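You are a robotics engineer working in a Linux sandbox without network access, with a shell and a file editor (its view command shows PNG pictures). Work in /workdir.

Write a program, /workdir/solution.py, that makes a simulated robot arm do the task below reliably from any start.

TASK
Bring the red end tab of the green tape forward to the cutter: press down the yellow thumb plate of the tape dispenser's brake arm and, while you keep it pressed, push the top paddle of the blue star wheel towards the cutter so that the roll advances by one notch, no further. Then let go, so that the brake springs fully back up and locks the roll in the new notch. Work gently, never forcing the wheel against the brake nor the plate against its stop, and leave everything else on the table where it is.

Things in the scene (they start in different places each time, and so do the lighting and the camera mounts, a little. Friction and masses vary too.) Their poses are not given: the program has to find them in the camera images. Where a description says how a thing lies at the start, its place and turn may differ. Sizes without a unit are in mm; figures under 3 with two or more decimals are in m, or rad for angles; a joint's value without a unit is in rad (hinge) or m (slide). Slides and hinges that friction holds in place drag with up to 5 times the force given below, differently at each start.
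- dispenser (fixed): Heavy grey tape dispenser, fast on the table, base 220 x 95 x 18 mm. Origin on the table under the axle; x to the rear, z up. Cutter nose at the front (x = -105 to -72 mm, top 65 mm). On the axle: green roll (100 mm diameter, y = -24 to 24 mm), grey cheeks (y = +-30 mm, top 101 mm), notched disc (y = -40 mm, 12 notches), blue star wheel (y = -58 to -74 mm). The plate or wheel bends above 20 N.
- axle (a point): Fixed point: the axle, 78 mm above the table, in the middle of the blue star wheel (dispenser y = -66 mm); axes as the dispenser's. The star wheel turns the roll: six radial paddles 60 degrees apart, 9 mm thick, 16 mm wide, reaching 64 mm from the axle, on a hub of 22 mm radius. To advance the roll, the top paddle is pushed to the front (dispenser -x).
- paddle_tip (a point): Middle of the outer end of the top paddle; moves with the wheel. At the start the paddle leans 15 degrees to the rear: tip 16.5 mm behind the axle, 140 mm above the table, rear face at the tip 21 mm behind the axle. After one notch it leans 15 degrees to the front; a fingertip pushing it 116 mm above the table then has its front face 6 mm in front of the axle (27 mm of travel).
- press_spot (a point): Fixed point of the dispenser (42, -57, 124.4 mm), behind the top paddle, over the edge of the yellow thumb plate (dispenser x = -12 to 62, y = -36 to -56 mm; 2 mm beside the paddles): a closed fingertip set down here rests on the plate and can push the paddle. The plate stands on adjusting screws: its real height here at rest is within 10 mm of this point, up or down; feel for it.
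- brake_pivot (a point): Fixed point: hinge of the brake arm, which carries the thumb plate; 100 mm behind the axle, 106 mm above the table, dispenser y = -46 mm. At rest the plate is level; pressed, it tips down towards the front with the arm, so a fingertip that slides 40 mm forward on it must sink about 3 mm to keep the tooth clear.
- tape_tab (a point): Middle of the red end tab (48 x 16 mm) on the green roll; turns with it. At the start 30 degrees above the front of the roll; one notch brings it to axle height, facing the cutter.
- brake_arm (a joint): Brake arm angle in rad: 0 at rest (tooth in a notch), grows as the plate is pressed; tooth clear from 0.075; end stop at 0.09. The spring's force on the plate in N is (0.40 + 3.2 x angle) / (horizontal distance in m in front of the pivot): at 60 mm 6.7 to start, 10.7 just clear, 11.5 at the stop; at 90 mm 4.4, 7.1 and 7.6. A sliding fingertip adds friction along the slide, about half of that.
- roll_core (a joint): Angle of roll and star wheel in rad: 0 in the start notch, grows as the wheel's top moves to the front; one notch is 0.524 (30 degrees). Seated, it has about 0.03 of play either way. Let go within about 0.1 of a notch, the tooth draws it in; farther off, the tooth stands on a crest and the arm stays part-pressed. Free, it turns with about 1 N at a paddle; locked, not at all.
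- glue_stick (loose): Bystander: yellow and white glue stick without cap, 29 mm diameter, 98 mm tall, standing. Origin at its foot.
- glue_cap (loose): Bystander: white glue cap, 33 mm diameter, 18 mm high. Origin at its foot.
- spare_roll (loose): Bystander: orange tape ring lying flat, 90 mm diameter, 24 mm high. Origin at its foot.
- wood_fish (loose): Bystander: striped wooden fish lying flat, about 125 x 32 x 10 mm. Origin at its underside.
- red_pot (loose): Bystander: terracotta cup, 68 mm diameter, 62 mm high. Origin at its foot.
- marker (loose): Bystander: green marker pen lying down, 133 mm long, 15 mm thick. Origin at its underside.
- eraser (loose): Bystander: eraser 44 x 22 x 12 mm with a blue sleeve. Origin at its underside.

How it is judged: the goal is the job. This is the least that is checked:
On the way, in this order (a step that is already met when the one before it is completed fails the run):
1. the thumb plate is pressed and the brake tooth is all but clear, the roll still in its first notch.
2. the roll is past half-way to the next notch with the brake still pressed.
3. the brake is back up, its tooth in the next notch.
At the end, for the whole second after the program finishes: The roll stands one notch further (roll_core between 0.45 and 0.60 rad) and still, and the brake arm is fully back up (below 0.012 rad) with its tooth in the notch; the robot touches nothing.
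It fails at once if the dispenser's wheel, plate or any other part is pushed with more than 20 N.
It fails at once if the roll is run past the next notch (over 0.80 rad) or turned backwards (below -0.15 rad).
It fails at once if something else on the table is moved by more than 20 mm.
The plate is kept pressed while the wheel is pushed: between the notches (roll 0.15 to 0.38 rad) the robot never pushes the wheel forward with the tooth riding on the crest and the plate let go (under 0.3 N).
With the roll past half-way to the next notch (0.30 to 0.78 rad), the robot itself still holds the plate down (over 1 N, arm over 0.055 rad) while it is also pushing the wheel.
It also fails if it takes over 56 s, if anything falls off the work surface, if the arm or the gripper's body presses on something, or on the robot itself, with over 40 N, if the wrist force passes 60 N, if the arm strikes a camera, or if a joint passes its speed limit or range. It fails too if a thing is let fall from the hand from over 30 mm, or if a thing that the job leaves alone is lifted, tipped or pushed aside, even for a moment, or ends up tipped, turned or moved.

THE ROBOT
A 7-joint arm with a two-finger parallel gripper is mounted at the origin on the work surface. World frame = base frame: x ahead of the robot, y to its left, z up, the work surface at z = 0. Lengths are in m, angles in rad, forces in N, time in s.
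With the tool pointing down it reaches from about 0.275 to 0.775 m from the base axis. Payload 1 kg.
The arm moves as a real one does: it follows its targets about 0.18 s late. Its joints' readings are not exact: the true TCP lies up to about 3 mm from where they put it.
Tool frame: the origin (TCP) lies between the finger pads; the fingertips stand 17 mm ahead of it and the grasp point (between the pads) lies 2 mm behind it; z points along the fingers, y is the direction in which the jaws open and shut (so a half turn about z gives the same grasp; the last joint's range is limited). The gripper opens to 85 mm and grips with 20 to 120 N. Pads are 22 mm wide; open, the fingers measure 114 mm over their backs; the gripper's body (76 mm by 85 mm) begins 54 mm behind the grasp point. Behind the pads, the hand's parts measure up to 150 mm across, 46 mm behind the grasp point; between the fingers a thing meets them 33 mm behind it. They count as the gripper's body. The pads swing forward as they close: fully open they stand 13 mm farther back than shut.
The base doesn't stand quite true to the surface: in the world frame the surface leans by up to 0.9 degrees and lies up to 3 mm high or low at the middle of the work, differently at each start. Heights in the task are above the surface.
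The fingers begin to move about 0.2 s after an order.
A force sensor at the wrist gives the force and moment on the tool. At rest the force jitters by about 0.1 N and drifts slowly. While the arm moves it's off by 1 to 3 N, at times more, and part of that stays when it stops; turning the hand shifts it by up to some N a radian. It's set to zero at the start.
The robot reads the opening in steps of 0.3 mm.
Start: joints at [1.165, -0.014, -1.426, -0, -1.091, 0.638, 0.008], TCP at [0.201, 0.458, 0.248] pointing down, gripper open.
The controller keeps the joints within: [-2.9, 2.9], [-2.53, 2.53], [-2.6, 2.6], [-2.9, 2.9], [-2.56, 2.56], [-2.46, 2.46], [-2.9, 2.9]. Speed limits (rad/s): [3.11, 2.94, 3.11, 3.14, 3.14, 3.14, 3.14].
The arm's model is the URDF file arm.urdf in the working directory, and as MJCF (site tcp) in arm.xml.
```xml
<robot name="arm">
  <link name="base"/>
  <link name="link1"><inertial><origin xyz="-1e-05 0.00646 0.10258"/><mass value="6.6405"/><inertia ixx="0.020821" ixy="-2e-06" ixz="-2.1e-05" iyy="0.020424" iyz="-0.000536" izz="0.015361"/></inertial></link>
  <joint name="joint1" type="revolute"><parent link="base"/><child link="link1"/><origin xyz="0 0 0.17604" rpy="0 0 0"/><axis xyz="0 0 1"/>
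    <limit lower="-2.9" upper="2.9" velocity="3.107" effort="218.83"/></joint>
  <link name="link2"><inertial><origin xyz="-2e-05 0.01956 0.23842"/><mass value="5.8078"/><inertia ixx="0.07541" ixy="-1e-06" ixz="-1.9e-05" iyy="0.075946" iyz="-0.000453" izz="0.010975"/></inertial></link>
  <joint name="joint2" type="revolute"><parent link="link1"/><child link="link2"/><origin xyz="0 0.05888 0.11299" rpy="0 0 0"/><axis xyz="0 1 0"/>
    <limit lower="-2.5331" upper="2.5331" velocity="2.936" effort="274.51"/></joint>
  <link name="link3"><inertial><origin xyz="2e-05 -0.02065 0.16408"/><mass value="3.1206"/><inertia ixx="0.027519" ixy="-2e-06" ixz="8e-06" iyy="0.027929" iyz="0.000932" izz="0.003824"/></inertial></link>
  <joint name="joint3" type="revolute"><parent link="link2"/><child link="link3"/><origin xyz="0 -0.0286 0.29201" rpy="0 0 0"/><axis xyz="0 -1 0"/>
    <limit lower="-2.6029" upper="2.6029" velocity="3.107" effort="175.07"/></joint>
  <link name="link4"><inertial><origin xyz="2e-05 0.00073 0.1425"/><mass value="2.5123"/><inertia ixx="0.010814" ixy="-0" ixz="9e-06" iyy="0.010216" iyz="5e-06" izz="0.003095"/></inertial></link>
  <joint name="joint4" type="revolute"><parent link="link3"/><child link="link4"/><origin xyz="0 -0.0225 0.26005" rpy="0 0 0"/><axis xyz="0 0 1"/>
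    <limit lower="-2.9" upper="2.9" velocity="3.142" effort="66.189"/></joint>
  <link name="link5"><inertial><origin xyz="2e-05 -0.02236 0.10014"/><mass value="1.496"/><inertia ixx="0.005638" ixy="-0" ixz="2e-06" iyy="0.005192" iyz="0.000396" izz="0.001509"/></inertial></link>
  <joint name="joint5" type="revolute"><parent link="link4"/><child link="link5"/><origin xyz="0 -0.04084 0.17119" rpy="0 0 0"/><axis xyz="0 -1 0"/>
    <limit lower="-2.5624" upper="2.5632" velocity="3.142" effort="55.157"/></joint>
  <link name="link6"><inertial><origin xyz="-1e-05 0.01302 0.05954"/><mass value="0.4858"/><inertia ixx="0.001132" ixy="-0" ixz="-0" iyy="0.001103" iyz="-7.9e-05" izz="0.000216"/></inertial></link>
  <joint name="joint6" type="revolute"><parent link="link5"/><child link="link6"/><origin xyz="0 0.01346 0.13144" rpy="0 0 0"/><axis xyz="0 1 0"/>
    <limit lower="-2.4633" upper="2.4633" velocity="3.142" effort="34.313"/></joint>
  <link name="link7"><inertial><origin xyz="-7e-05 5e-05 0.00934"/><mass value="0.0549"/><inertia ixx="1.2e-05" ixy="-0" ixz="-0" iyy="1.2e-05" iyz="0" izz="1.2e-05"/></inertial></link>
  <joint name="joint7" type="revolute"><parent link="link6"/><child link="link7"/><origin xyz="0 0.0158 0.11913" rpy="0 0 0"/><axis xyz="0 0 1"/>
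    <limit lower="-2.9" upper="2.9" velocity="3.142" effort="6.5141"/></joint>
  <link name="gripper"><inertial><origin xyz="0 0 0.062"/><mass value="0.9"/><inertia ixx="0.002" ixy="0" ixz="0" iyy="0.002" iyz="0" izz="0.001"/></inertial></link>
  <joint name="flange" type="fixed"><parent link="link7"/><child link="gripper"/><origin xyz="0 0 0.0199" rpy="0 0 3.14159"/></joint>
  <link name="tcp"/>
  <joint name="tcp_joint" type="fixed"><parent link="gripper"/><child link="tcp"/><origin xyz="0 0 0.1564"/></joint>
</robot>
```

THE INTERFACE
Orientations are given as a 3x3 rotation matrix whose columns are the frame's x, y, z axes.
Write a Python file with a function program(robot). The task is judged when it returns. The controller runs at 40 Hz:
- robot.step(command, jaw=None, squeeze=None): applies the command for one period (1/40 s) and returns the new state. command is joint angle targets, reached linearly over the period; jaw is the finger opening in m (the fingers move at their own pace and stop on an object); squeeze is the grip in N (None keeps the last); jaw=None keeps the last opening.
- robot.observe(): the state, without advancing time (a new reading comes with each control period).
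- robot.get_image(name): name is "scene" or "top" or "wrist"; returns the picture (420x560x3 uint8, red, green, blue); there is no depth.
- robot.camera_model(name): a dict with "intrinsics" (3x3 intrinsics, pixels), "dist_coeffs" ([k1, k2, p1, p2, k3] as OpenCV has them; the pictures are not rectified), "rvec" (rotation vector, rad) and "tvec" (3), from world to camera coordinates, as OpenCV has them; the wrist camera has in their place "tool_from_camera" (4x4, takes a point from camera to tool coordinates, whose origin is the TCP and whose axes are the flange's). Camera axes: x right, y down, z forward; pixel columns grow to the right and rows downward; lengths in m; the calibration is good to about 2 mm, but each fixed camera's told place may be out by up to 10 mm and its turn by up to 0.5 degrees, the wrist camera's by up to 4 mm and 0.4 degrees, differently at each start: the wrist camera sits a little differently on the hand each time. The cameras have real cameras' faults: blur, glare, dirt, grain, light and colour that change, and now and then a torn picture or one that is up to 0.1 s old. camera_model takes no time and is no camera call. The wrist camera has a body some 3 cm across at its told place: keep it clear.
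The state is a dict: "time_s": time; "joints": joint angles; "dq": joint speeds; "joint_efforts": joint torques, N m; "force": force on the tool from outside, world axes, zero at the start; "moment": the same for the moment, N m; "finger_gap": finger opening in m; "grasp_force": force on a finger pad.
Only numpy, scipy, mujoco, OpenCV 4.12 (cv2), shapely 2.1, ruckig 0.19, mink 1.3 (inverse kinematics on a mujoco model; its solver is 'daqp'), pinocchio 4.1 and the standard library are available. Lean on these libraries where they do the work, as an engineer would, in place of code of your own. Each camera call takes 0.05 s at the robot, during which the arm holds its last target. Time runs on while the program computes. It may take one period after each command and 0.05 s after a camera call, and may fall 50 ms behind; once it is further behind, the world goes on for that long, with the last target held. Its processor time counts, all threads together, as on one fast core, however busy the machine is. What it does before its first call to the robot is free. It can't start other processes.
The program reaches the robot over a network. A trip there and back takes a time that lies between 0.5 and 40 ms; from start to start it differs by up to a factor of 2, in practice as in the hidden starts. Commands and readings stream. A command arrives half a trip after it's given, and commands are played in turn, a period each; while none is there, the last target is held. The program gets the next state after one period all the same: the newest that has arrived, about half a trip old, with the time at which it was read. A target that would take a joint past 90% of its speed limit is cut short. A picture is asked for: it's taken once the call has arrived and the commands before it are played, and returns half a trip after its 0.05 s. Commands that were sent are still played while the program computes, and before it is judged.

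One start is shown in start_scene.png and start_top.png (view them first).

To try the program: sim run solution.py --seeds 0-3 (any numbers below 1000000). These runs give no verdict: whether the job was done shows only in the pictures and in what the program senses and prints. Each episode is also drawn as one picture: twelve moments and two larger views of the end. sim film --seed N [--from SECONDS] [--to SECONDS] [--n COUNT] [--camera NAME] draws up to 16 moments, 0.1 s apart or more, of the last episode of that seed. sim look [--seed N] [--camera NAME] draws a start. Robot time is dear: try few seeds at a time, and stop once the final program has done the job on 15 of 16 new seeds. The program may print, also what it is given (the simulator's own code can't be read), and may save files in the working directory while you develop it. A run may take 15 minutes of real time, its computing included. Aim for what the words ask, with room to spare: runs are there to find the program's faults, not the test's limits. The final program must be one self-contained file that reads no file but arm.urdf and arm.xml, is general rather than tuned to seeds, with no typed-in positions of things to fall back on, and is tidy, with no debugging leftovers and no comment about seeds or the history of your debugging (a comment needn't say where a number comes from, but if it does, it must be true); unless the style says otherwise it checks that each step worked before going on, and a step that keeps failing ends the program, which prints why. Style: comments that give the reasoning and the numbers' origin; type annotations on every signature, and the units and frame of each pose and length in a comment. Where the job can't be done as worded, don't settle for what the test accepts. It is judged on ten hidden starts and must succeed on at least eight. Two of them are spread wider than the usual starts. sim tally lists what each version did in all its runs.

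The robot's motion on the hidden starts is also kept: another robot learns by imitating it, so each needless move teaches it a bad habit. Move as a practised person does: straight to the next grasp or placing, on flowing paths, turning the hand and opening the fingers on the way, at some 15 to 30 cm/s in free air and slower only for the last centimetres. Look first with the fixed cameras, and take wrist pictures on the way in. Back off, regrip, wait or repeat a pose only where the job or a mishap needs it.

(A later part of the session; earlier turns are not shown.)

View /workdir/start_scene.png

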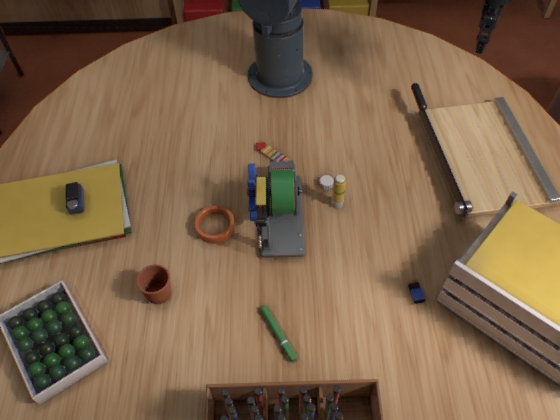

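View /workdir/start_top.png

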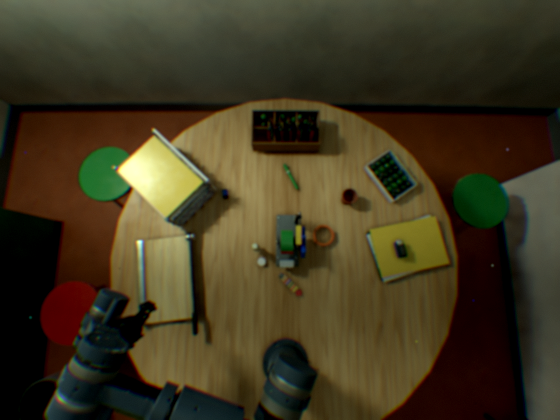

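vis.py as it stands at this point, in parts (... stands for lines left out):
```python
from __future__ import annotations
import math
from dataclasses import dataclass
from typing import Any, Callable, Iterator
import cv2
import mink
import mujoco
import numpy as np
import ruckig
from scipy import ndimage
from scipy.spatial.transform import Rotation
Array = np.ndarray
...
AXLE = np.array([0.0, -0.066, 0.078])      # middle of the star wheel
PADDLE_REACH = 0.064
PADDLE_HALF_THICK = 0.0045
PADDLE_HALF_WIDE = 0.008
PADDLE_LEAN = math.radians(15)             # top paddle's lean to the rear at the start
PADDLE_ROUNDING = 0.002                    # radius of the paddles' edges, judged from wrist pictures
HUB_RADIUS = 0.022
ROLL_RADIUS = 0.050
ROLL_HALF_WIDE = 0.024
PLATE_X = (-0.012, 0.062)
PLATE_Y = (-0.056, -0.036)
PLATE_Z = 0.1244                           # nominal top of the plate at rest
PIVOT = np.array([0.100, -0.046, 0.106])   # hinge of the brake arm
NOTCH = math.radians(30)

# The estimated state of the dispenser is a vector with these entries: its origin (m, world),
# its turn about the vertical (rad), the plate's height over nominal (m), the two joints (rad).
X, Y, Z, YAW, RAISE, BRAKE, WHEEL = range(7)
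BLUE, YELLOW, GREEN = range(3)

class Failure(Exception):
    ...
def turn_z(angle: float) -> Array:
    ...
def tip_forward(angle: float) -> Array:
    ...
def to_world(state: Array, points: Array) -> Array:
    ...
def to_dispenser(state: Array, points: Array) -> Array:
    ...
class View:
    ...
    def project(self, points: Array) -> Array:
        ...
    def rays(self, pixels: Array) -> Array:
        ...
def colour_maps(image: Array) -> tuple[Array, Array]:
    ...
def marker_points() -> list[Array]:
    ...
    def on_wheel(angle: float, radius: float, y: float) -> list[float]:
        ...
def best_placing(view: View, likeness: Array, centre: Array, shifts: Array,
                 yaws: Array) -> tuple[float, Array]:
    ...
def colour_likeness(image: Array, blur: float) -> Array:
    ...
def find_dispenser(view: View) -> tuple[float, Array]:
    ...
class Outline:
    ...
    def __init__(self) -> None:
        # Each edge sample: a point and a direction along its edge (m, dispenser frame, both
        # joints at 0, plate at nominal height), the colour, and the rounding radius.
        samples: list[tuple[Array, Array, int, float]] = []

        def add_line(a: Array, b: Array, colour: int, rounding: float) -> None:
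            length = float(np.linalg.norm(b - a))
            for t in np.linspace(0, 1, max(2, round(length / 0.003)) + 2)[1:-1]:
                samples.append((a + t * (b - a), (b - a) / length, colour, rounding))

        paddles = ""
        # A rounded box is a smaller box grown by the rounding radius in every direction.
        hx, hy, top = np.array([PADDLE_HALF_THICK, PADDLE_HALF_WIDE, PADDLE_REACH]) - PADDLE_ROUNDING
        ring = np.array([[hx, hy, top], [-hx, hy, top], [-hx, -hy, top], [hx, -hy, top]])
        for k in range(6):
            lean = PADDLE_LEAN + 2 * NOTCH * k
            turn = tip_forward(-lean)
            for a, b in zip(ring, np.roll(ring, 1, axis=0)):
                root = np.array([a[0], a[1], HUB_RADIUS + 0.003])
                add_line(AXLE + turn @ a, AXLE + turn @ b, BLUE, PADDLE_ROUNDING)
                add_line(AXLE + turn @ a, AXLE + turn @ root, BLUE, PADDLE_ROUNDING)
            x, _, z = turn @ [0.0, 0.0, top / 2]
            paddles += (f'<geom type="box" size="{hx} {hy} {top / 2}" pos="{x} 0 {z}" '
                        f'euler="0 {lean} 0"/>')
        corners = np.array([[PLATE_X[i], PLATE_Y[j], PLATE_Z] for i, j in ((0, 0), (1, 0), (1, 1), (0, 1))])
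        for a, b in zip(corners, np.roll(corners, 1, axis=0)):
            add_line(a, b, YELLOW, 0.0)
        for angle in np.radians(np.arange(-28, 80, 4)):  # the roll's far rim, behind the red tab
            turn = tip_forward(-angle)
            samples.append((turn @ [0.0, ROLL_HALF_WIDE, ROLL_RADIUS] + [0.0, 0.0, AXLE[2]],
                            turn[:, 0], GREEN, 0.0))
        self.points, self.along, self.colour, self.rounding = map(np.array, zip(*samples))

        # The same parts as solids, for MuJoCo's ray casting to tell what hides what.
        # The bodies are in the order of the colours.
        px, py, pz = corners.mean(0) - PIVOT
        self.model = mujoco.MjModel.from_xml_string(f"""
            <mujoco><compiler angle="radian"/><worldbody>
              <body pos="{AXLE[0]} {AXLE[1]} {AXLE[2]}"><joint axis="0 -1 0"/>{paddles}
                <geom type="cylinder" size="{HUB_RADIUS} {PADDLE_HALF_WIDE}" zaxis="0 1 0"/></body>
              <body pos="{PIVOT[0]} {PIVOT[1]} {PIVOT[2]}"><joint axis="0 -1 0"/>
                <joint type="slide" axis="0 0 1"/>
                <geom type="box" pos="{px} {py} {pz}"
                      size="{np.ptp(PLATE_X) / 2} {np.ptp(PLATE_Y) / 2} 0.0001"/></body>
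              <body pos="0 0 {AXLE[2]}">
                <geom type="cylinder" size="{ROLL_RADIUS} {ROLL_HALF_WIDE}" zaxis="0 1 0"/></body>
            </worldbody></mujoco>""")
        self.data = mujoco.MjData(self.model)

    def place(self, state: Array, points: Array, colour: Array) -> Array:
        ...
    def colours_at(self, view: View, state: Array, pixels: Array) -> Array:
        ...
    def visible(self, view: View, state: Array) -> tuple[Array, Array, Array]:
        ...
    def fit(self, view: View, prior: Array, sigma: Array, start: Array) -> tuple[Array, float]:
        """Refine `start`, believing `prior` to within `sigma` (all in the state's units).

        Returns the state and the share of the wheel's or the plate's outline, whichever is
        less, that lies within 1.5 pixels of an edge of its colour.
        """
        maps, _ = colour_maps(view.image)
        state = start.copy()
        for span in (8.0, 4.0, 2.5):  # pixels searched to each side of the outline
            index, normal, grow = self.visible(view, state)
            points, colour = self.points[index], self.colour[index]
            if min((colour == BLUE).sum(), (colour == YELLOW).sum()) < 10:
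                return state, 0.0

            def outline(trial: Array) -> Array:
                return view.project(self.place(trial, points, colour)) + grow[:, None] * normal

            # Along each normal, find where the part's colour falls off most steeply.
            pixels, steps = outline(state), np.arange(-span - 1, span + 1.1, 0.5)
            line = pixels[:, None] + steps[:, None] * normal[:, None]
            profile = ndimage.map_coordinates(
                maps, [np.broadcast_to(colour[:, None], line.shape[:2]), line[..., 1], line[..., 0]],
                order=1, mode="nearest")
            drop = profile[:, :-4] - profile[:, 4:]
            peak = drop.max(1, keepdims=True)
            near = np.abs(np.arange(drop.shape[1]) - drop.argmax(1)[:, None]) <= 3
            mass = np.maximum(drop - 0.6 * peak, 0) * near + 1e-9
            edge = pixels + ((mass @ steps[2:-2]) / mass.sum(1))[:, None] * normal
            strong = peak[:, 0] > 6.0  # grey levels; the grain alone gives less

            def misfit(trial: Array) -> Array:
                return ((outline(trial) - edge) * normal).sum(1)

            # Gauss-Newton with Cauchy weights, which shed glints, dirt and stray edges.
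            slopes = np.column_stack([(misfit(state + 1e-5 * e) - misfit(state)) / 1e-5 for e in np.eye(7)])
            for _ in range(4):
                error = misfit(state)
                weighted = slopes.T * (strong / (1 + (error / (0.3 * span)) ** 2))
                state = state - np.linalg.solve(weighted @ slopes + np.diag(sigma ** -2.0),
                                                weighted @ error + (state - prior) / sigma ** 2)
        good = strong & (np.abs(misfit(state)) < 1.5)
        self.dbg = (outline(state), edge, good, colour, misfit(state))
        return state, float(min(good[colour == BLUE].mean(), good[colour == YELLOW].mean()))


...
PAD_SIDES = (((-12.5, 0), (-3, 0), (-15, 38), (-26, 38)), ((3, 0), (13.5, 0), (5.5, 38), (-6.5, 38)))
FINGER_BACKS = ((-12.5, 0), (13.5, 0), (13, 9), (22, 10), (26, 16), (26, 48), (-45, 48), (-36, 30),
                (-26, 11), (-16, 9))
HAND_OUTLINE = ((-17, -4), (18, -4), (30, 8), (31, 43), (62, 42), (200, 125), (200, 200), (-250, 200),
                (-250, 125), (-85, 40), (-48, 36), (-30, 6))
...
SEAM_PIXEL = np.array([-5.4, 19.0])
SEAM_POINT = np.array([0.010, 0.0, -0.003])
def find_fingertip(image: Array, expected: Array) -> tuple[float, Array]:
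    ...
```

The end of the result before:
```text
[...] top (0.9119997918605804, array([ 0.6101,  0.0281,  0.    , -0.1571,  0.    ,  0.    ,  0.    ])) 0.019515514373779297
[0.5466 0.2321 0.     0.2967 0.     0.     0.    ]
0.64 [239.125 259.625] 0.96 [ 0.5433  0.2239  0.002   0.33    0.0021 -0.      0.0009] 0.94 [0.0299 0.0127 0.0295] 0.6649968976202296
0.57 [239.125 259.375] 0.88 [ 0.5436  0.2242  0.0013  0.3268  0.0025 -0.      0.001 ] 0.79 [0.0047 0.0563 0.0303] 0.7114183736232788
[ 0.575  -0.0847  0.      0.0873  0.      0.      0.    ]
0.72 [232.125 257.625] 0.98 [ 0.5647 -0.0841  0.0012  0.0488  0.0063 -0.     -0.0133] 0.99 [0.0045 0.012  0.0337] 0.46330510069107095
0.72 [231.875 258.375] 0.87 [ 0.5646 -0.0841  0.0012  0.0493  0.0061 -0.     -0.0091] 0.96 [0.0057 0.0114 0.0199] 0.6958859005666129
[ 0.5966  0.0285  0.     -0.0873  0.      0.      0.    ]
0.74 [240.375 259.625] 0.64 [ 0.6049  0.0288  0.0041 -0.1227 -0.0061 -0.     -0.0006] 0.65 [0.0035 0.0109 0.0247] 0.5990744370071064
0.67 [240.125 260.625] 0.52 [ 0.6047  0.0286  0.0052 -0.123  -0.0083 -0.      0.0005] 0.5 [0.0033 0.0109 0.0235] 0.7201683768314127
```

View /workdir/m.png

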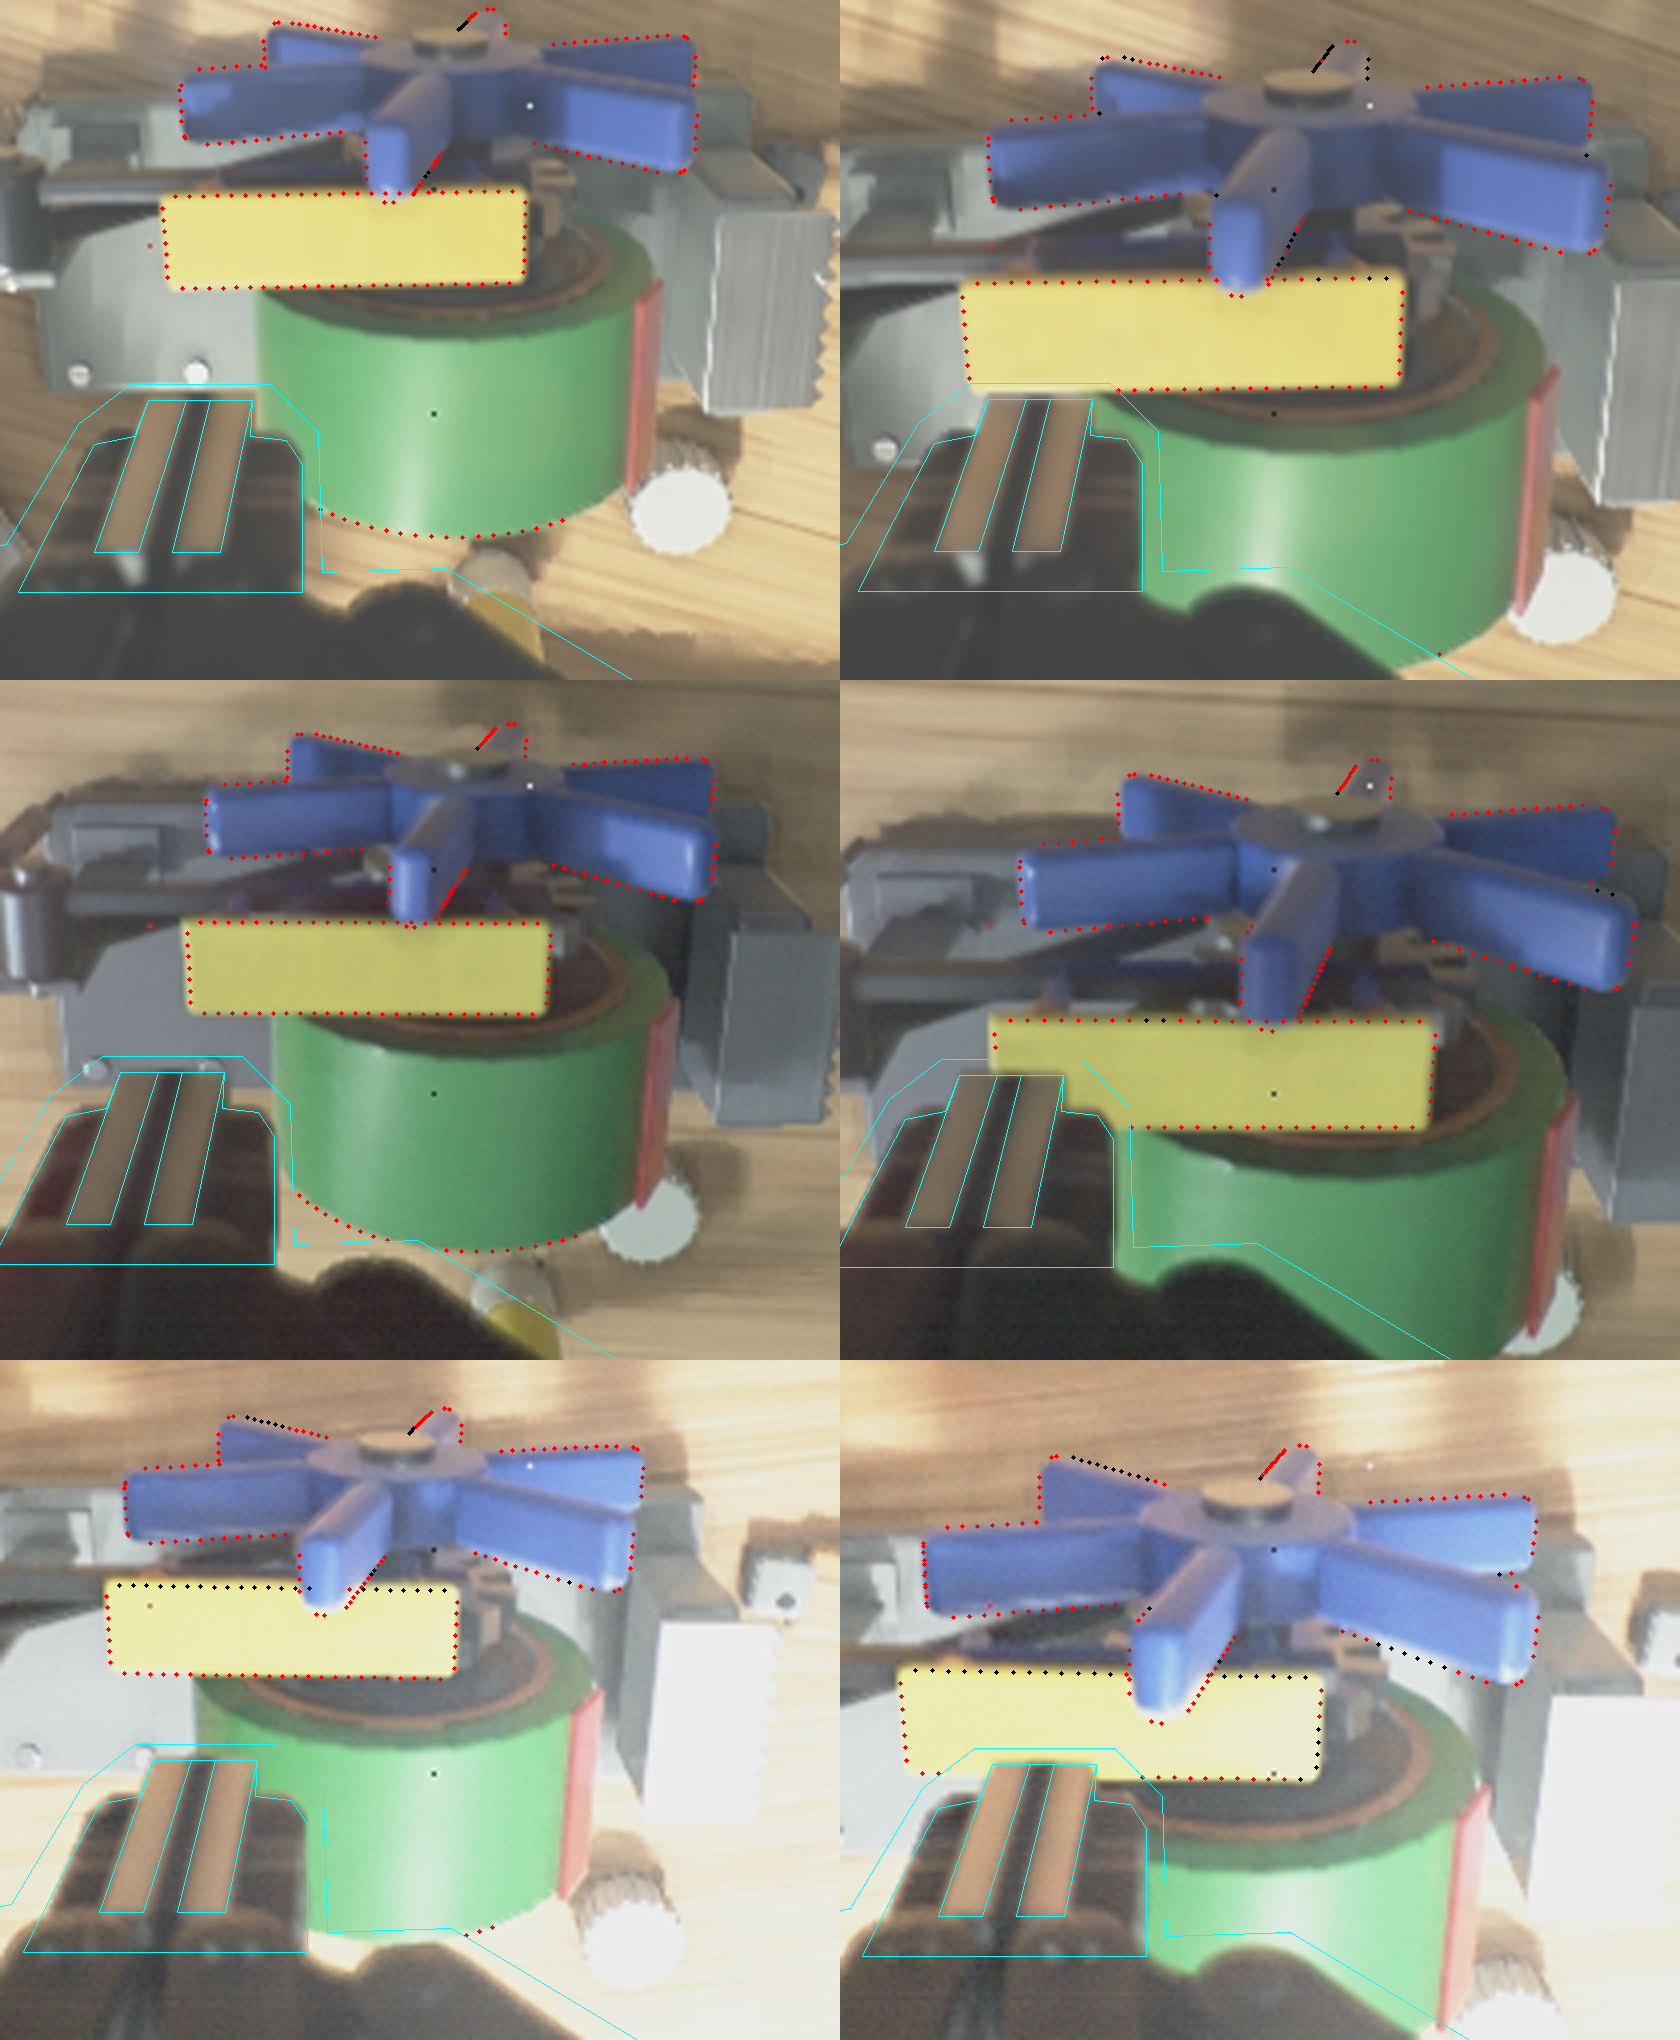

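```bash
cd /workdir; python3 - <<'E'
s=open('vis.py').read()
s=s.replace("""PLATE_Z = 0.1244                           # nominal top of the plate at rest
""","""PLATE_Z = 0.1244                           # nominal top of the plate at rest
PLATE_THICK = 0.003                        # judged from wrist pictures
""")
s=s.replace("""            add_line(a, b, YELLOW, 0.0)
""","""            for depth in (0.0, PLATE_THICK):
                add_line(a - [0.0, 0.0, depth], b - [0.0, 0.0, depth], YELLOW, 0.0)
""")
s=s.replace("px, py, pz = corners.mean(0) - PIVOT","px, py, pz = corners.mean(0) - PIVOT - [0.0, 0.0, PLATE_THICK / 2]")
s=s.replace("/ 2} 0.0001\"","/ 2} {PLATE_THICK / 2}\"")
s=s.replace("""        maps, _ = colour_maps(view.image)
""","""        maps, brightness = colour_maps(view.image)
        maps[YELLOW] += 0.4 * brightness  # strong light bleaches the plate, but it stays the brightest part
""")
open('vis.py','w').write(s)
E
for t in 0.002 0.003 0.004 0.005; do sed -i "s/^PLATE_THICK = [0-9.]*/PLATE_THICK = $t/" vis.py; echo $t; python3 t1.py | grep '^0'; done; sed -i "s/^PLATE_THICK = [0-9.]*/PLATE_THICK = 0.003/" vis.py
```

```text
0.002
0.64 [239.125 259.625] 0.96 [ 0.5432  0.2239  0.0018  0.3308  0.0022 -0.      0.0005] 0.94 [0.0049 0.0116 0.0308] 0.5295233151498201
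0.57 [239.125 259.375] 0.88 [0.5433 0.2243 0.001  0.3305 0.0026 0.     0.0004] 0.83 [0.0045 0.0548 0.0291] 0.5785585212467951
0.72 [232.125 257.625] 0.98 [ 0.5647 -0.0839  0.0008  0.0497  0.0068 -0.     -0.0136] 0.98 [0.0042 0.0113 0.0293] 0.40040692518319926
0.72 [231.875 258.375] 0.87 [ 0.5643 -0.0838  0.0007  0.0524  0.0069 -0.     -0.0098] 0.96 [0.0042 0.0103 0.0224] 0.509008910934782
0.74 [240.375 259.625] 0.64 [ 0.6047  0.0287  0.0044 -0.1218 -0.0066  0.     -0.0015] 0.9 [0.0043 0.0117 0.0262] 0.6696040986581928
0.67 [240.125 260.625] 0.52 [ 0.6047  0.0286  0.0052 -0.1235 -0.0078 -0.      0.0006] 0.84 [0.0044 0.0121 0.0289] 0.6690457432075803
0.003
0.64 [239.125 259.625] 0.96 [ 0.5432  0.224   0.0016  0.3314  0.0024 -0.      0.0002] 0.94 [0.0046 0.0132 0.03  ] 0.5006628648725909
0.57 [239.125 259.375] 0.88 [ 0.5431  0.2243  0.0008  0.3332  0.0029  0.     -0.0002] 0.84 [0.0043 0.04   0.03  ] 0.5476791603021011
0.72 [232.125 257.625] 0.98 [ 0.5646 -0.0838  0.0006  0.0506  0.0071 -0.     -0.0139] 0.98 [0.0045 0.0127 0.0303] 0.4195005207503446
0.72 [231.875 258.375] 0.87 [ 0.5642 -0.0837  0.0004  0.0541  0.0072 -0.     -0.0104] 0.92 [0.005  0.0129 0.0291] 0.4914457117716605
0.74 [240.375 259.625] 0.64 [ 0.6049  0.0288  0.0043 -0.1232 -0.0067 -0.     -0.0004] 0.9 [0.0043 0.0126 0.0296] 0.5981568971372223
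0.67 [240.125 260.625] 0.52 [ 0.6046  0.0287  0.0051 -0.1224 -0.0074 -0.      0.0003] 0.87 [0.0043 0.0132 0.0298] 0.6216714932638312
0.004
0.64 [239.125 259.625] 0.96 [ 0.5431  0.2241  0.0014  0.3325  0.0026 -0.     -0.0002] 0.94 [0.0054 0.0126 0.0328] 0.4864802952719281
0.57 [239.125 259.375] 0.88 [ 0.543   0.2244  0.0006  0.3347  0.0033  0.     -0.0004] 0.84 [0.0051 0.0147 0.0326] 0.5396421967075169
0.72 [232.125 257.625] 0.98 [ 0.5645 -0.0838  0.0006  0.0514  0.0072 -0.     -0.014 ] 0.97 [0.0048 0.0129 0.0331] 0.4411948036640861
0.72 [231.875 258.375] 0.87 [ 0.564  -0.0837  0.0002  0.0555  0.0074 -0.     -0.0107] 0.88 [0.0049 0.0126 0.0338] 0.5137641238689681
0.74 [240.375 259.625] 0.64 [ 0.6049  0.0288  0.0041 -0.1225 -0.0064  0.     -0.0006] 0.9 [0.005  0.0136 0.033 ] 0.5558518271074576
0.67 [240.125 260.625] 0.52 [ 0.6045  0.0288  0.0049 -0.1209 -0.007  -0.     -0.0001] 0.89 [0.0048 0.0136 0.0327] 0.5923165849006384
0.005
0.64 [239.125 259.625] 0.96 [ 0.543   0.2241  0.0013  0.3336  0.0027 -0.     -0.0007] 0.94 [0.0046 0.0115 0.0301] 0.47747111309015655
0.57 [239.125 259.375] 0.88 [ 0.5429  0.2245  0.0004  0.3351  0.0039  0.     -0.0004] 0.84 [0.0046 0.013  0.0284] 0.5500052952819998
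0.72 [232.125 257.625] 0.98 [ 0.5645 -0.0838  0.0006  0.0515  0.0072 -0.     -0.014 ] 0.95 [0.0043 0.0115 0.0294] 0.49796069755204675
0.72 [231.875 258.375] 0.87 [ 0.564  -0.0836  0.0002  0.0561  0.0075 -0.     -0.0109] 0.7 [0.0044 0.0118 0.0293] 0.5196559633497105
0.74 [240.375 259.625] 0.64 [ 0.6048  0.029   0.0039 -0.1215 -0.0061  0.     -0.0008] 0.92 [0.0047 0.0117 0.029 ] 0.5492222445194249
0.67 [240.125 260.625] 0.52 [ 0.6044  0.0289  0.0047 -0.1192 -0.0065  0.     -0.0006] 0.92 [0.0045 0.0118 0.0286] 0.6106746606704269
```

```bash
cd /workdir; sed -i 's/^SEAM_POINT = .*/SEAM_POINT = np.array([0.009, 0.0, -0.003])/' vis.py; cat > p2.py <<'E'
exec(open('vis.py').read())
exec(open('core.py').read())
np.set_printoptions(precision=4,suppress=True,linewidth=170)
def fixed(im,c):
    T=np.eye(4);R=cv2.Rodrigues(c['rvec'])[0];T[:3,:3]=R.T;T[:3,3]=-R.T@c['tvec'];return View(im,c['intrinsics'],c['dist_coeffs'],T)
def program(robot):
    A=Arm(); O=Outline(); o={'w':[], 'log':[]}
    o['wc']=c=robot.camera_model('wrist')
    sc,s=find_dispenser(fixed(robot.get_image('scene'),robot.camera_model('scene')))
    st=robot.observe(); q=st['joints'].copy(); T=A.fk(q); cur=[T[:3,3],np.arctan2(T[1,0],T[0,0])]
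    tag=''
    def step(p,a):
        nonlocal q,st
        q=A.ik(p,down(a),q,2); st=robot.step(q,jaw=0.0); o['log'].append((tag,p,A.fk(st['joints'])[:3,3],st))
    def go(p,a,dur):
        n=int(dur/DT)
        for i in range(1,n+1):
            t=i/n; t=t**3*(10-15*t+6*t*t); step(cur[0]+(p-cur[0])*t,cur[1]+(a-cur[1])*t)
        cur[:]=p,a
    def wait(n):
        F=[]
        for i in range(n): step(*cur); F.append(st['force'])
        return np.mean(F[-4:],0)
    mount=c['tool_from_camera'].copy(); tip=None
    def look(s,sig,first=False):
        nonlocal tip
        im=robot.get_image('wrist'); T=A.fk(robot.observe()['joints']); o['w'].append((im,T))
        if first:
            m,tip=find_fingertip(im,np.array([238,255]))
            ray=View(im,c['intrinsics'],c['dist_coeffs'],mount).rays(tip+SEAM_PIXEL)[0]
            d=SEAM_POINT-mount[:3,3]; mount[:3,3]+=d-ray*(d@ray); print(m,tip,d-ray*(d@ray)); o['mount']=mount;o['tip']=tip
        v=View(im,c['intrinsics'],c['dist_coeffs'],T@mount,(np.array(HAND_OUTLINE)+tip).astype(np.float32))
        s1=s
        if first: sc,s1=best_placing(v,colour_likeness(im,2.),s,np.linspace(-.027,.027,19),s[YAW]+np.radians(np.arange(-8,9,2)))
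        r,ql=O.fit(v,s,np.array(sig),s1); print(tag,r,round(ql,2),'tip',to_dispenser(r,T[:3,3])-[0,0,.017]); return r
    W=lambda x,y,z: to_world(s,np.array([x,y,z+.017]))
    go(W(.042,-.057,.20),s[YAW]-np.pi/2,2.8); wait(14)
    s=look(s,[.02,.02,.005,.1,.006,1e-4,.02],True); o['s']=s
    tag='down'; go(W(.042,-.057,PLATE_Z+s[RAISE]+.006),s[YAW]-np.pi/2,1.0); F0=wait(14); o['F0']=F0
    tag='press'
    while cur[0][2]>W(0,0,PLATE_Z+s[RAISE]-.014)[2]:
        f=st['force'][2]-F0[2]
        if f>16: break
        cur[0]=cur[0]-[0,0,DT*(.006 if f<3 else .003)]; step(*cur)
    tag='hold'; wait(16)
    s2=s.copy(); s2[BRAKE]=.08; look(s2,[.002,.002,.002,.01,1e-5,.03,.02])
    tag='up'
    for i in range(60): cur[0]=cur[0]+[0,0,DT*.006]; step(*cur)
    wait(10)
    pickle.dump(o,open('d/press_%d.pkl'%(s[0]*1e4),'wb'))
E
sim run p2.py --seeds 3-4; cat > t2.py <<'E'
import pickle,glob,numpy as np
for f in sorted(glob.glob('d/press_*')):
    o=pickle.load(open(f,'rb')); s=o['s']; z0=s[2]+.1244+s[4]+.017; print(f)
    for t,p,m,st in [l for l in o['log'] if l[0] in('press','hold','up')][::3]:
        print(t,'%.2f cmd %.2f meas %.2f'%(st['time_s'],(p[2]-z0)*1e3,(m[2]-z0)*1e3),((m-p)[:2]*1e3).round(2),(st['force']-o['F0']).round(1))
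E
python3 t2.py
```

```text
seed 3: ran (11.31 s)
  peaks (forces smoothed over 0.04 s; joint_speed as a share of its limit): {'wrist_N': 20.12, 'joint_speed': 0.34}
  printed:
    0.7942336797714233 [237.375 255.625] [0.0006 0.0015 0.0006]
     [ 0.5292 -0.0363 -0.0023 -0.1421  0.0029  0.      0.0081] 0.89 tip [ 0.0491 -0.0572  0.2024]
    hold [ 0.5292 -0.0359 -0.0016 -0.1349  0.0029  0.078   0.0096] 0.67 tip [ 0.0405 -0.058   0.1223]
seed 4: ran (11.26 s)
  peaks (forces smoothed over 0.04 s; joint_speed as a share of its limit): {'wrist_N': 20.05, 'joint_speed': 0.34}
  printed:
    0.6366925835609436 [238.375 251.375] [-0.0011  0.0011 -0.0004]
     [ 0.5674 -0.0238  0.0006 -0.3447  0.0037 -0.     -0.0082] 0.95 tip [ 0.0309 -0.065   0.1995]
    hold [ 0.5675 -0.0239  0.001  -0.3439  0.0037  0.0933 -0.0096] 0.86 tip [ 0.0407 -0.0571  0.1241]
seed 3 drawn, picture: /workdir/pics/film_8_3.png
seed 4 drawn, picture: /workdir/pics/film_8_4.png
2 run
d/press_5292.pkl
press 4.60 cmd 5.85 meas 6.47 [ 0.25 -0.35] [ 0.1 -0.1  0. ]
press 4.67 cmd 5.40 meas 6.35 [ 0.2  -0.32] [-0.1  0.1 -0. ]
press 4.75 cmd 4.95 meas 6.13 [ 0.14 -0.35] [ 0.1  0.1 -0.1]
press 4.83 cmd 4.50 meas 5.88 [ 0.14 -0.33] [-0.   0.3 -0.1]
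press 4.90 cmd 4.05 meas 5.33 [ 0.08 -0.32] [-0.1  0.2 -0.1]
press 4.97 cmd 3.60 meas 4.67 [-0.02 -0.31] [-0.1  0.2 -0.3]
press 5.05 cmd 3.15 meas 4.10 [-0.07 -0.28] [ 0.3 -0.  -0.4]
press 5.12 cmd 2.70 meas 3.65 [-0.08 -0.29] [ 0.4  0.  -0.2]
press 5.20 cmd 2.25 meas 3.24 [-0.07 -0.32] [ 0.2  0.  -0.4]
press 5.28 cmd 1.80 meas 2.82 [-0.06 -0.33] [ 0.3  0.2 -0.4]
press 5.35 cmd 1.35 meas 2.40 [-0.03 -0.3 ] [ 0.4  0.2 -0.3]
press 5.42 cmd 0.90 meas 1.94 [-0.04 -0.31] [ 0.2  0.1 -0.2]
press 5.50 cmd 0.45 meas 1.52 [-0.04 -0.32] [ 0.1 -0.   1.6]
press 5.58 cmd 0.15 meas 1.38 [-0.02 -0.33] [-0.7 -0.   4.7]
press 5.65 cmd -0.08 meas 1.32 [-0.   -0.31] [-1.5 -0.   6.6]
press 5.72 cmd -0.30 meas 1.20 [-0.04 -0.32] [-1.7 -0.1  7.3]
press 5.80 cmd -0.53 meas 1.03 [-0.12 -0.29] [-1.7  0.2  7.1]
press 5.88 cmd -0.75 meas 0.86 [-0.15 -0.28] [-1.9  0.4  7.3]
press 5.95 cmd -0.98 meas 0.75 [-0.15 -0.28] [-2.3  0.3  7.6]
press 6.03 cmd -1.20 meas 0.61 [-0.21 -0.27] [-2.4  0.3  7.8]
press 6.10 cmd -1.43 meas 0.28 [-0.26 -0.26] [-2.8  0.3  8.3]
press 6.17 cmd -1.65 meas -0.07 [-0.37 -0.24] [-2.9  0.3  8.8]
press 6.25 cmd -1.88 meas -0.29 [-0.42 -0.25] [-3.1  0.4  9.1]
press 6.33 cmd -2.10 meas -0.49 [-0.46 -0.24] [-3.   0.4  9.3]
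press 6.40 cmd -2.33 meas -0.67 [-0.49 -0.23] [-3.4  0.5  9.5]
press 6.47 cmd -2.55 meas -0.84 [-0.54 -0.23] [-3.6  0.3  9.7]
press 6.55 cmd -2.78 meas -1.07 [-0.56 -0.19] [-3.8  0.5 10. ]
press 6.62 cmd -3.00 meas -1.26 [-0.61 -0.2 ] [-3.9  0.6 10.4]
press 6.70 cmd -3.23 meas -1.51 [-0.69 -0.19] [-4.1  0.6 10.7]
press 6.78 cmd -3.45 meas -1.68 [-0.75 -0.19] [-4.1  0.6 10.8]
press 6.85 cmd -3.68 meas -1.89 [-0.77 -0.18] [-4.6  0.5 10.9]
press 6.92 cmd -3.90 meas -2.08 [-0.83 -0.19] [-4.6  0.5 11.2]
press 7.00 cmd -4.12 meas -2.30 [-0.89 -0.17] [-4.7  0.4 11.4]
press 7.08 cmd -4.35 meas -2.49 [-0.92 -0.16] [-5.   0.3 11.7]
press 7.15 cmd -4.57 meas -2.72 [-0.98 -0.14] [-4.9  0.4 11.7]
press 7.22 cmd -4.80 meas -2.93 [-1.04 -0.16] [-4.9  0.5 12. ]
press 7.30 cmd -5.02 meas -3.11 [-1.07 -0.16] [-5.6  0.4 12.3]
press 7.38 cmd -5.25 meas -3.30 [-1.11 -0.16] [-5.6  0.3 12.5]
press 7.45 cmd -5.47 meas -3.53 [-1.15 -0.15] [-6.   0.5 12.7]
press 7.53 cmd -5.70 meas -3.75 [-1.21 -0.1 ] [-5.8  0.4 12.7]
press 7.60 cmd -5.92 meas -3.96 [-1.26 -0.11] [-5.9  0.3 13.1]
press 7.67 cmd -6.15 meas -4.12 [-1.25 -0.1 ] [-6.3  0.4 14.7]
press 7.75 cmd -6.37 meas -4.17 [-1.25 -0.11] [-6.6  0.4 15.6]
hold 7.83 cmd -6.52 meas -4.21 [-1.24 -0.1 ] [-6.8  0.3 16.4]
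hold 7.90 cmd -6.52 meas -4.22 [-1.21 -0.13] [-7.   0.3 17.3]
hold 7.97 cmd -6.52 meas -4.25 [-1.2  -0.11] [-7.   0.4 17.6]
hold 8.05 cmd -6.52 meas -4.25 [-1.22 -0.14] [-7.1  0.3 17.8]
hold 8.12 cmd -6.52 meas -4.27 [-1.21 -0.13] [-7.1  0.2 17.9]
hold 8.20 cmd -6.52 meas -4.30 [-1.19 -0.12] [-7.6  0.3 18.2]
up 8.33 cmd -6.07 meas -4.30 [-1.19 -0.13] [-7.5  0.3 18.2]
up 8.41 cmd -5.62 meas -4.30 [-1.19 -0.12] [-7.5  0.3 18.2]
up 8.48 cmd -5.17 meas -4.31 [-1.18 -0.14] [-7.5  0.3 18.2]
up 8.56 cmd -4.72 meas -4.29 [-1.18 -0.15] [-7.5  0.4 18.1]
up 8.63 cmd -4.27 meas -4.30 [-1.22 -0.13] [-7.6  0.4 18.1]
up 8.71 cmd -3.82 meas -4.31 [-1.18 -0.1 ] [-7.5  0.3 18.1]
up 8.78 cmd -3.37 meas -4.30 [-1.2  -0.12] [-7.6  0.4 18.3]
up 8.86 cmd -2.92 meas -4.28 [-1.2  -0.11] [-7.5  0.2 18.2]
up 8.93 cmd -2.47 meas -4.31 [-1.21 -0.11] [-7.5  0.3 18.2]
up 9.01 cmd -2.02 meas -4.29 [-1.19 -0.11] [-7.6  0.3 18.2]
up 9.08 cmd -1.57 meas -4.29 [-1.19 -0.11] [-7.5  0.4 18.2]
up 9.16 cmd -1.12 meas -4.28 [-1.2  -0.12] [-7.5  0.3 18.2]
up 9.23 cmd -0.67 meas -4.27 [-1.22 -0.11] [-6.6  0.2 18.1]
up 9.31 cmd -0.22 meas -4.27 [-1.28 -0.12] [-6.2  0.2 18.1]
up 9.38 cmd 0.23 meas -4.26 [-1.31 -0.12] [-5.5  0.2 17.9]
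up 9.46 cmd 0.68 meas -4.17 [-1.34 -0.07] [-5.4  0.3 15.4]
up 9.53 cmd 1.13 meas -3.99 [-1.31 -0.07] [-4.9  0.4 13.1]
up 9.61 cmd 1.58 meas -3.90 [-1.3  -0.08] [-4.6  0.3 12.6]
up 9.68 cmd 2.03 meas -3.64 [-1.23 -0.11] [-4.5  0.4 12.5]
up 9.76 cmd 2.48 meas -3.35 [-1.17 -0.12] [-4.4  0.4 12.3]
up 9.83 cmd 2.48 meas -3.08 [-1.09 -0.11] [-4.4  0.3 11.9]
up 9.91 cmd 2.48 meas -2.86 [-1.01 -0.12] [-4.4  0.3 11.9]
up 9.98 cmd 2.48 meas -2.78 [-1.   -0.13] [-4.4  0.2 11.7]
d/press_5673.pkl
press 4.61 cmd 5.85 meas 6.63 [ 0.23 -0.04] [ 0.  -0.1  0.1]
press 4.68 cmd 5.40 meas 6.55 [ 0.21 -0.03] [ 0.  -0.1 -0.1]
press 4.76 cmd 4.95 meas 6.35 [ 0.22 -0.02] [ 0.1 -0.1  0.3]
press 4.83 cmd 4.50 meas 5.73 [ 0.13 -0.01] [ 0.2 -0.   0.3]
press 4.91 cmd 4.05 meas 5.08 [0.03 0.02] [ 0.1 -0.1 -0.1]
press 4.98 cmd 3.60 meas 4.54 [-0.03  0.01] [-0.1  0.   0.1]
press 5.06 cmd 3.15 meas 4.08 [-0.03  0.02] [-0.1  0.1 -0.1]
press 5.13 cmd 2.70 meas 3.69 [-0.01  0.03] [-0.   0.2  0. ]
press 5.21 cmd 2.25 meas 3.25 [-0.01  0.03] [ 0.1  0.1 -0.1]
press 5.28 cmd 1.80 meas 2.84 [0.02 0.02] [-0.  -0.1  0.3]
press 5.36 cmd 1.35 meas 2.40 [-0.   -0.01] [-0.2  0.1  0.1]
press 5.43 cmd 0.97 meas 2.13 [0.02 0.  ] [-0.9  0.   4.7]
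press 5.51 cmd 0.75 meas 2.08 [0.03 0.02] [-1.3 -0.2  5.8]
press 5.58 cmd 0.52 meas 1.96 [0.02 0.02] [-1.8  0.1  6.7]
press 5.66 cmd 0.30 meas 1.79 [-0.04  0.01] [-2.1  0.3  6.6]
press 5.73 cmd 0.07 meas 1.60 [-0.1   0.04] [-2.   0.2  7. ]
press 5.81 cmd -0.15 meas 1.45 [-0.15  0.05] [-2.1  0.4  7.3]
press 5.88 cmd -0.38 meas 1.33 [-0.15  0.06] [-2.8  0.5  7.6]
press 5.96 cmd -0.60 meas 1.22 [-0.17  0.08] [-2.7  0.6  7.8]
press 6.03 cmd -0.83 meas 0.96 [-0.23  0.04] [-3.2  0.8  8.3]
press 6.11 cmd -1.05 meas 0.58 [-0.33  0.09] [-3.2  1.1  8.7]
press 6.18 cmd -1.28 meas 0.34 [-0.39  0.09] [-3.2  1.3  9.1]
press 6.26 cmd -1.50 meas 0.16 [-0.43  0.1 ] [-3.3  1.4  9.4]
press 6.33 cmd -1.73 meas -0.02 [-0.48  0.11] [-3.5  1.4  9.7]
press 6.41 cmd -1.95 meas -0.21 [-0.5   0.12] [-3.6  1.5 10. ]
press 6.48 cmd -2.18 meas -0.38 [-0.54  0.12] [-3.8  1.7 10.2]
press 6.56 cmd -2.40 meas -0.59 [-0.56  0.14] [-4.1  1.9 10.7]
press 6.63 cmd -2.62 meas -0.81 [-0.62  0.12] [-4.2  1.9 10.9]
press 6.71 cmd -2.85 meas -0.99 [-0.66  0.16] [-4.2  2.  11.1]
press 6.78 cmd -3.07 meas -1.20 [-0.72  0.16] [-4.2  2.3 11.2]
press 6.86 cmd -3.30 meas -1.39 [-0.74  0.15] [-4.6  2.4 11.5]
press 6.93 cmd -3.52 meas -1.58 [-0.79  0.16] [-4.2  2.6 11.7]
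press 7.01 cmd -3.75 meas -1.82 [-0.83  0.16] [-4.8  2.6 12.1]
press 7.08 cmd -3.97 meas -2.02 [-0.85  0.26] [-5.1  1.6 12.1]
press 7.16 cmd -4.20 meas -2.18 [-0.89  0.25] [-5.1  1.3 12.4]
press 7.23 cmd -4.42 meas -2.42 [-0.96  0.29] [-5.1  1.6 12.6]
press 7.31 cmd -4.65 meas -2.61 [-0.98  0.31] [-5.4  1.7 13.1]
press 7.38 cmd -4.87 meas -2.81 [-1.04  0.29] [-5.5  1.9 13. ]
press 7.46 cmd -5.10 meas -3.03 [-1.05  0.32] [-6.   2.2 13.4]
press 7.53 cmd -5.32 meas -3.22 [-1.11  0.32] [-6.   2.3 13.5]
press 7.61 cmd -5.55 meas -3.42 [-1.14  0.33] [-6.   2.4 14.5]
press 7.68 cmd -5.77 meas -3.46 [-1.14  0.33] [-6.3  2.2 15.4]
press 7.76 cmd -6.00 meas -3.49 [-1.1   0.33] [-6.7  2.3 16.3]
hold 7.83 cmd -6.00 meas -3.56 [-1.11  0.32] [-7.   2.2 17.5]
hold 7.91 cmd -6.00 meas -3.58 [-1.1   0.32] [-7.2  2.3 18. ]
hold 7.98 cmd -6.00 meas -3.56 [-1.06  0.32] [-7.2  2.4 18.2]
hold 8.06 cmd -6.00 meas -3.59 [-1.11  0.31] [-7.2  2.3 18.3]
hold 8.13 cmd -6.00 meas -3.61 [-1.1  0.3] [-7.2  2.3 18.3]
up 8.26 cmd -5.70 meas -3.61 [-1.1   0.31] [-7.2  2.4 18.4]
up 8.33 cmd -5.25 meas -3.60 [-1.1   0.29] [-7.3  2.4 18.5]
up 8.41 cmd -4.80 meas -3.63 [-1.12  0.3 ] [-7.3  2.3 18.4]
up 8.48 cmd -4.35 meas -3.62 [-1.11  0.3 ] [-7.4  2.3 18.4]
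up 8.56 cmd -3.90 meas -3.58 [-1.07  0.32] [-7.3  2.3 18.4]
up 8.63 cmd -3.45 meas -3.58 [-1.08  0.32] [-7.3  2.3 18.4]
up 8.71 cmd -3.00 meas -3.61 [-1.11  0.33] [-7.3  2.3 18.5]
up 8.78 cmd -2.55 meas -3.61 [-1.09  0.31] [-7.3  2.3 18.4]
up 8.86 cmd -2.10 meas -3.59 [-1.11  0.3 ] [-7.3  2.2 18.4]
up 8.93 cmd -1.65 meas -3.60 [-1.12  0.31] [-7.3  2.3 18.4]
up 9.01 cmd -1.20 meas -3.59 [-1.1   0.32] [-7.3  2.2 18.4]
up 9.08 cmd -0.75 meas -3.61 [-1.1   0.32] [-7.3  2.4 18.5]
up 9.16 cmd -0.30 meas -3.59 [-1.1   0.32] [-7.3  2.3 18.4]
up 9.23 cmd 0.15 meas -3.59 [-1.15  0.31] [-6.1  2.2 18.4]
up 9.31 cmd 0.60 meas -3.59 [-1.16  0.34] [-5.6  2.1 18.2]
up 9.38 cmd 1.05 meas -3.52 [-1.18  0.32] [-5.3  2.2 16.9]
up 9.46 cmd 1.50 meas -3.38 [-1.2   0.35] [-4.9  2.2 13.8]
up 9.53 cmd 1.95 meas -3.28 [-1.2   0.35] [-4.4  2.2 13.2]
up 9.61 cmd 2.40 meas -3.05 [-1.15  0.35] [-4.3  1.9 12.7]
up 9.68 cmd 2.85 meas -2.74 [-1.09  0.33] [-4.2  1.8 12.6]
up 9.76 cmd 3.00 meas -2.47 [-1.    0.29] [-4.3  1.5 12.2]
up 9.83 cmd 3.00 meas -2.27 [-0.95  0.29] [-4.1  1.3 11.9]
up 9.91 cmd 3.00 meas -2.08 [-0.91  0.27] [-4.3  1.2 11.9]
```

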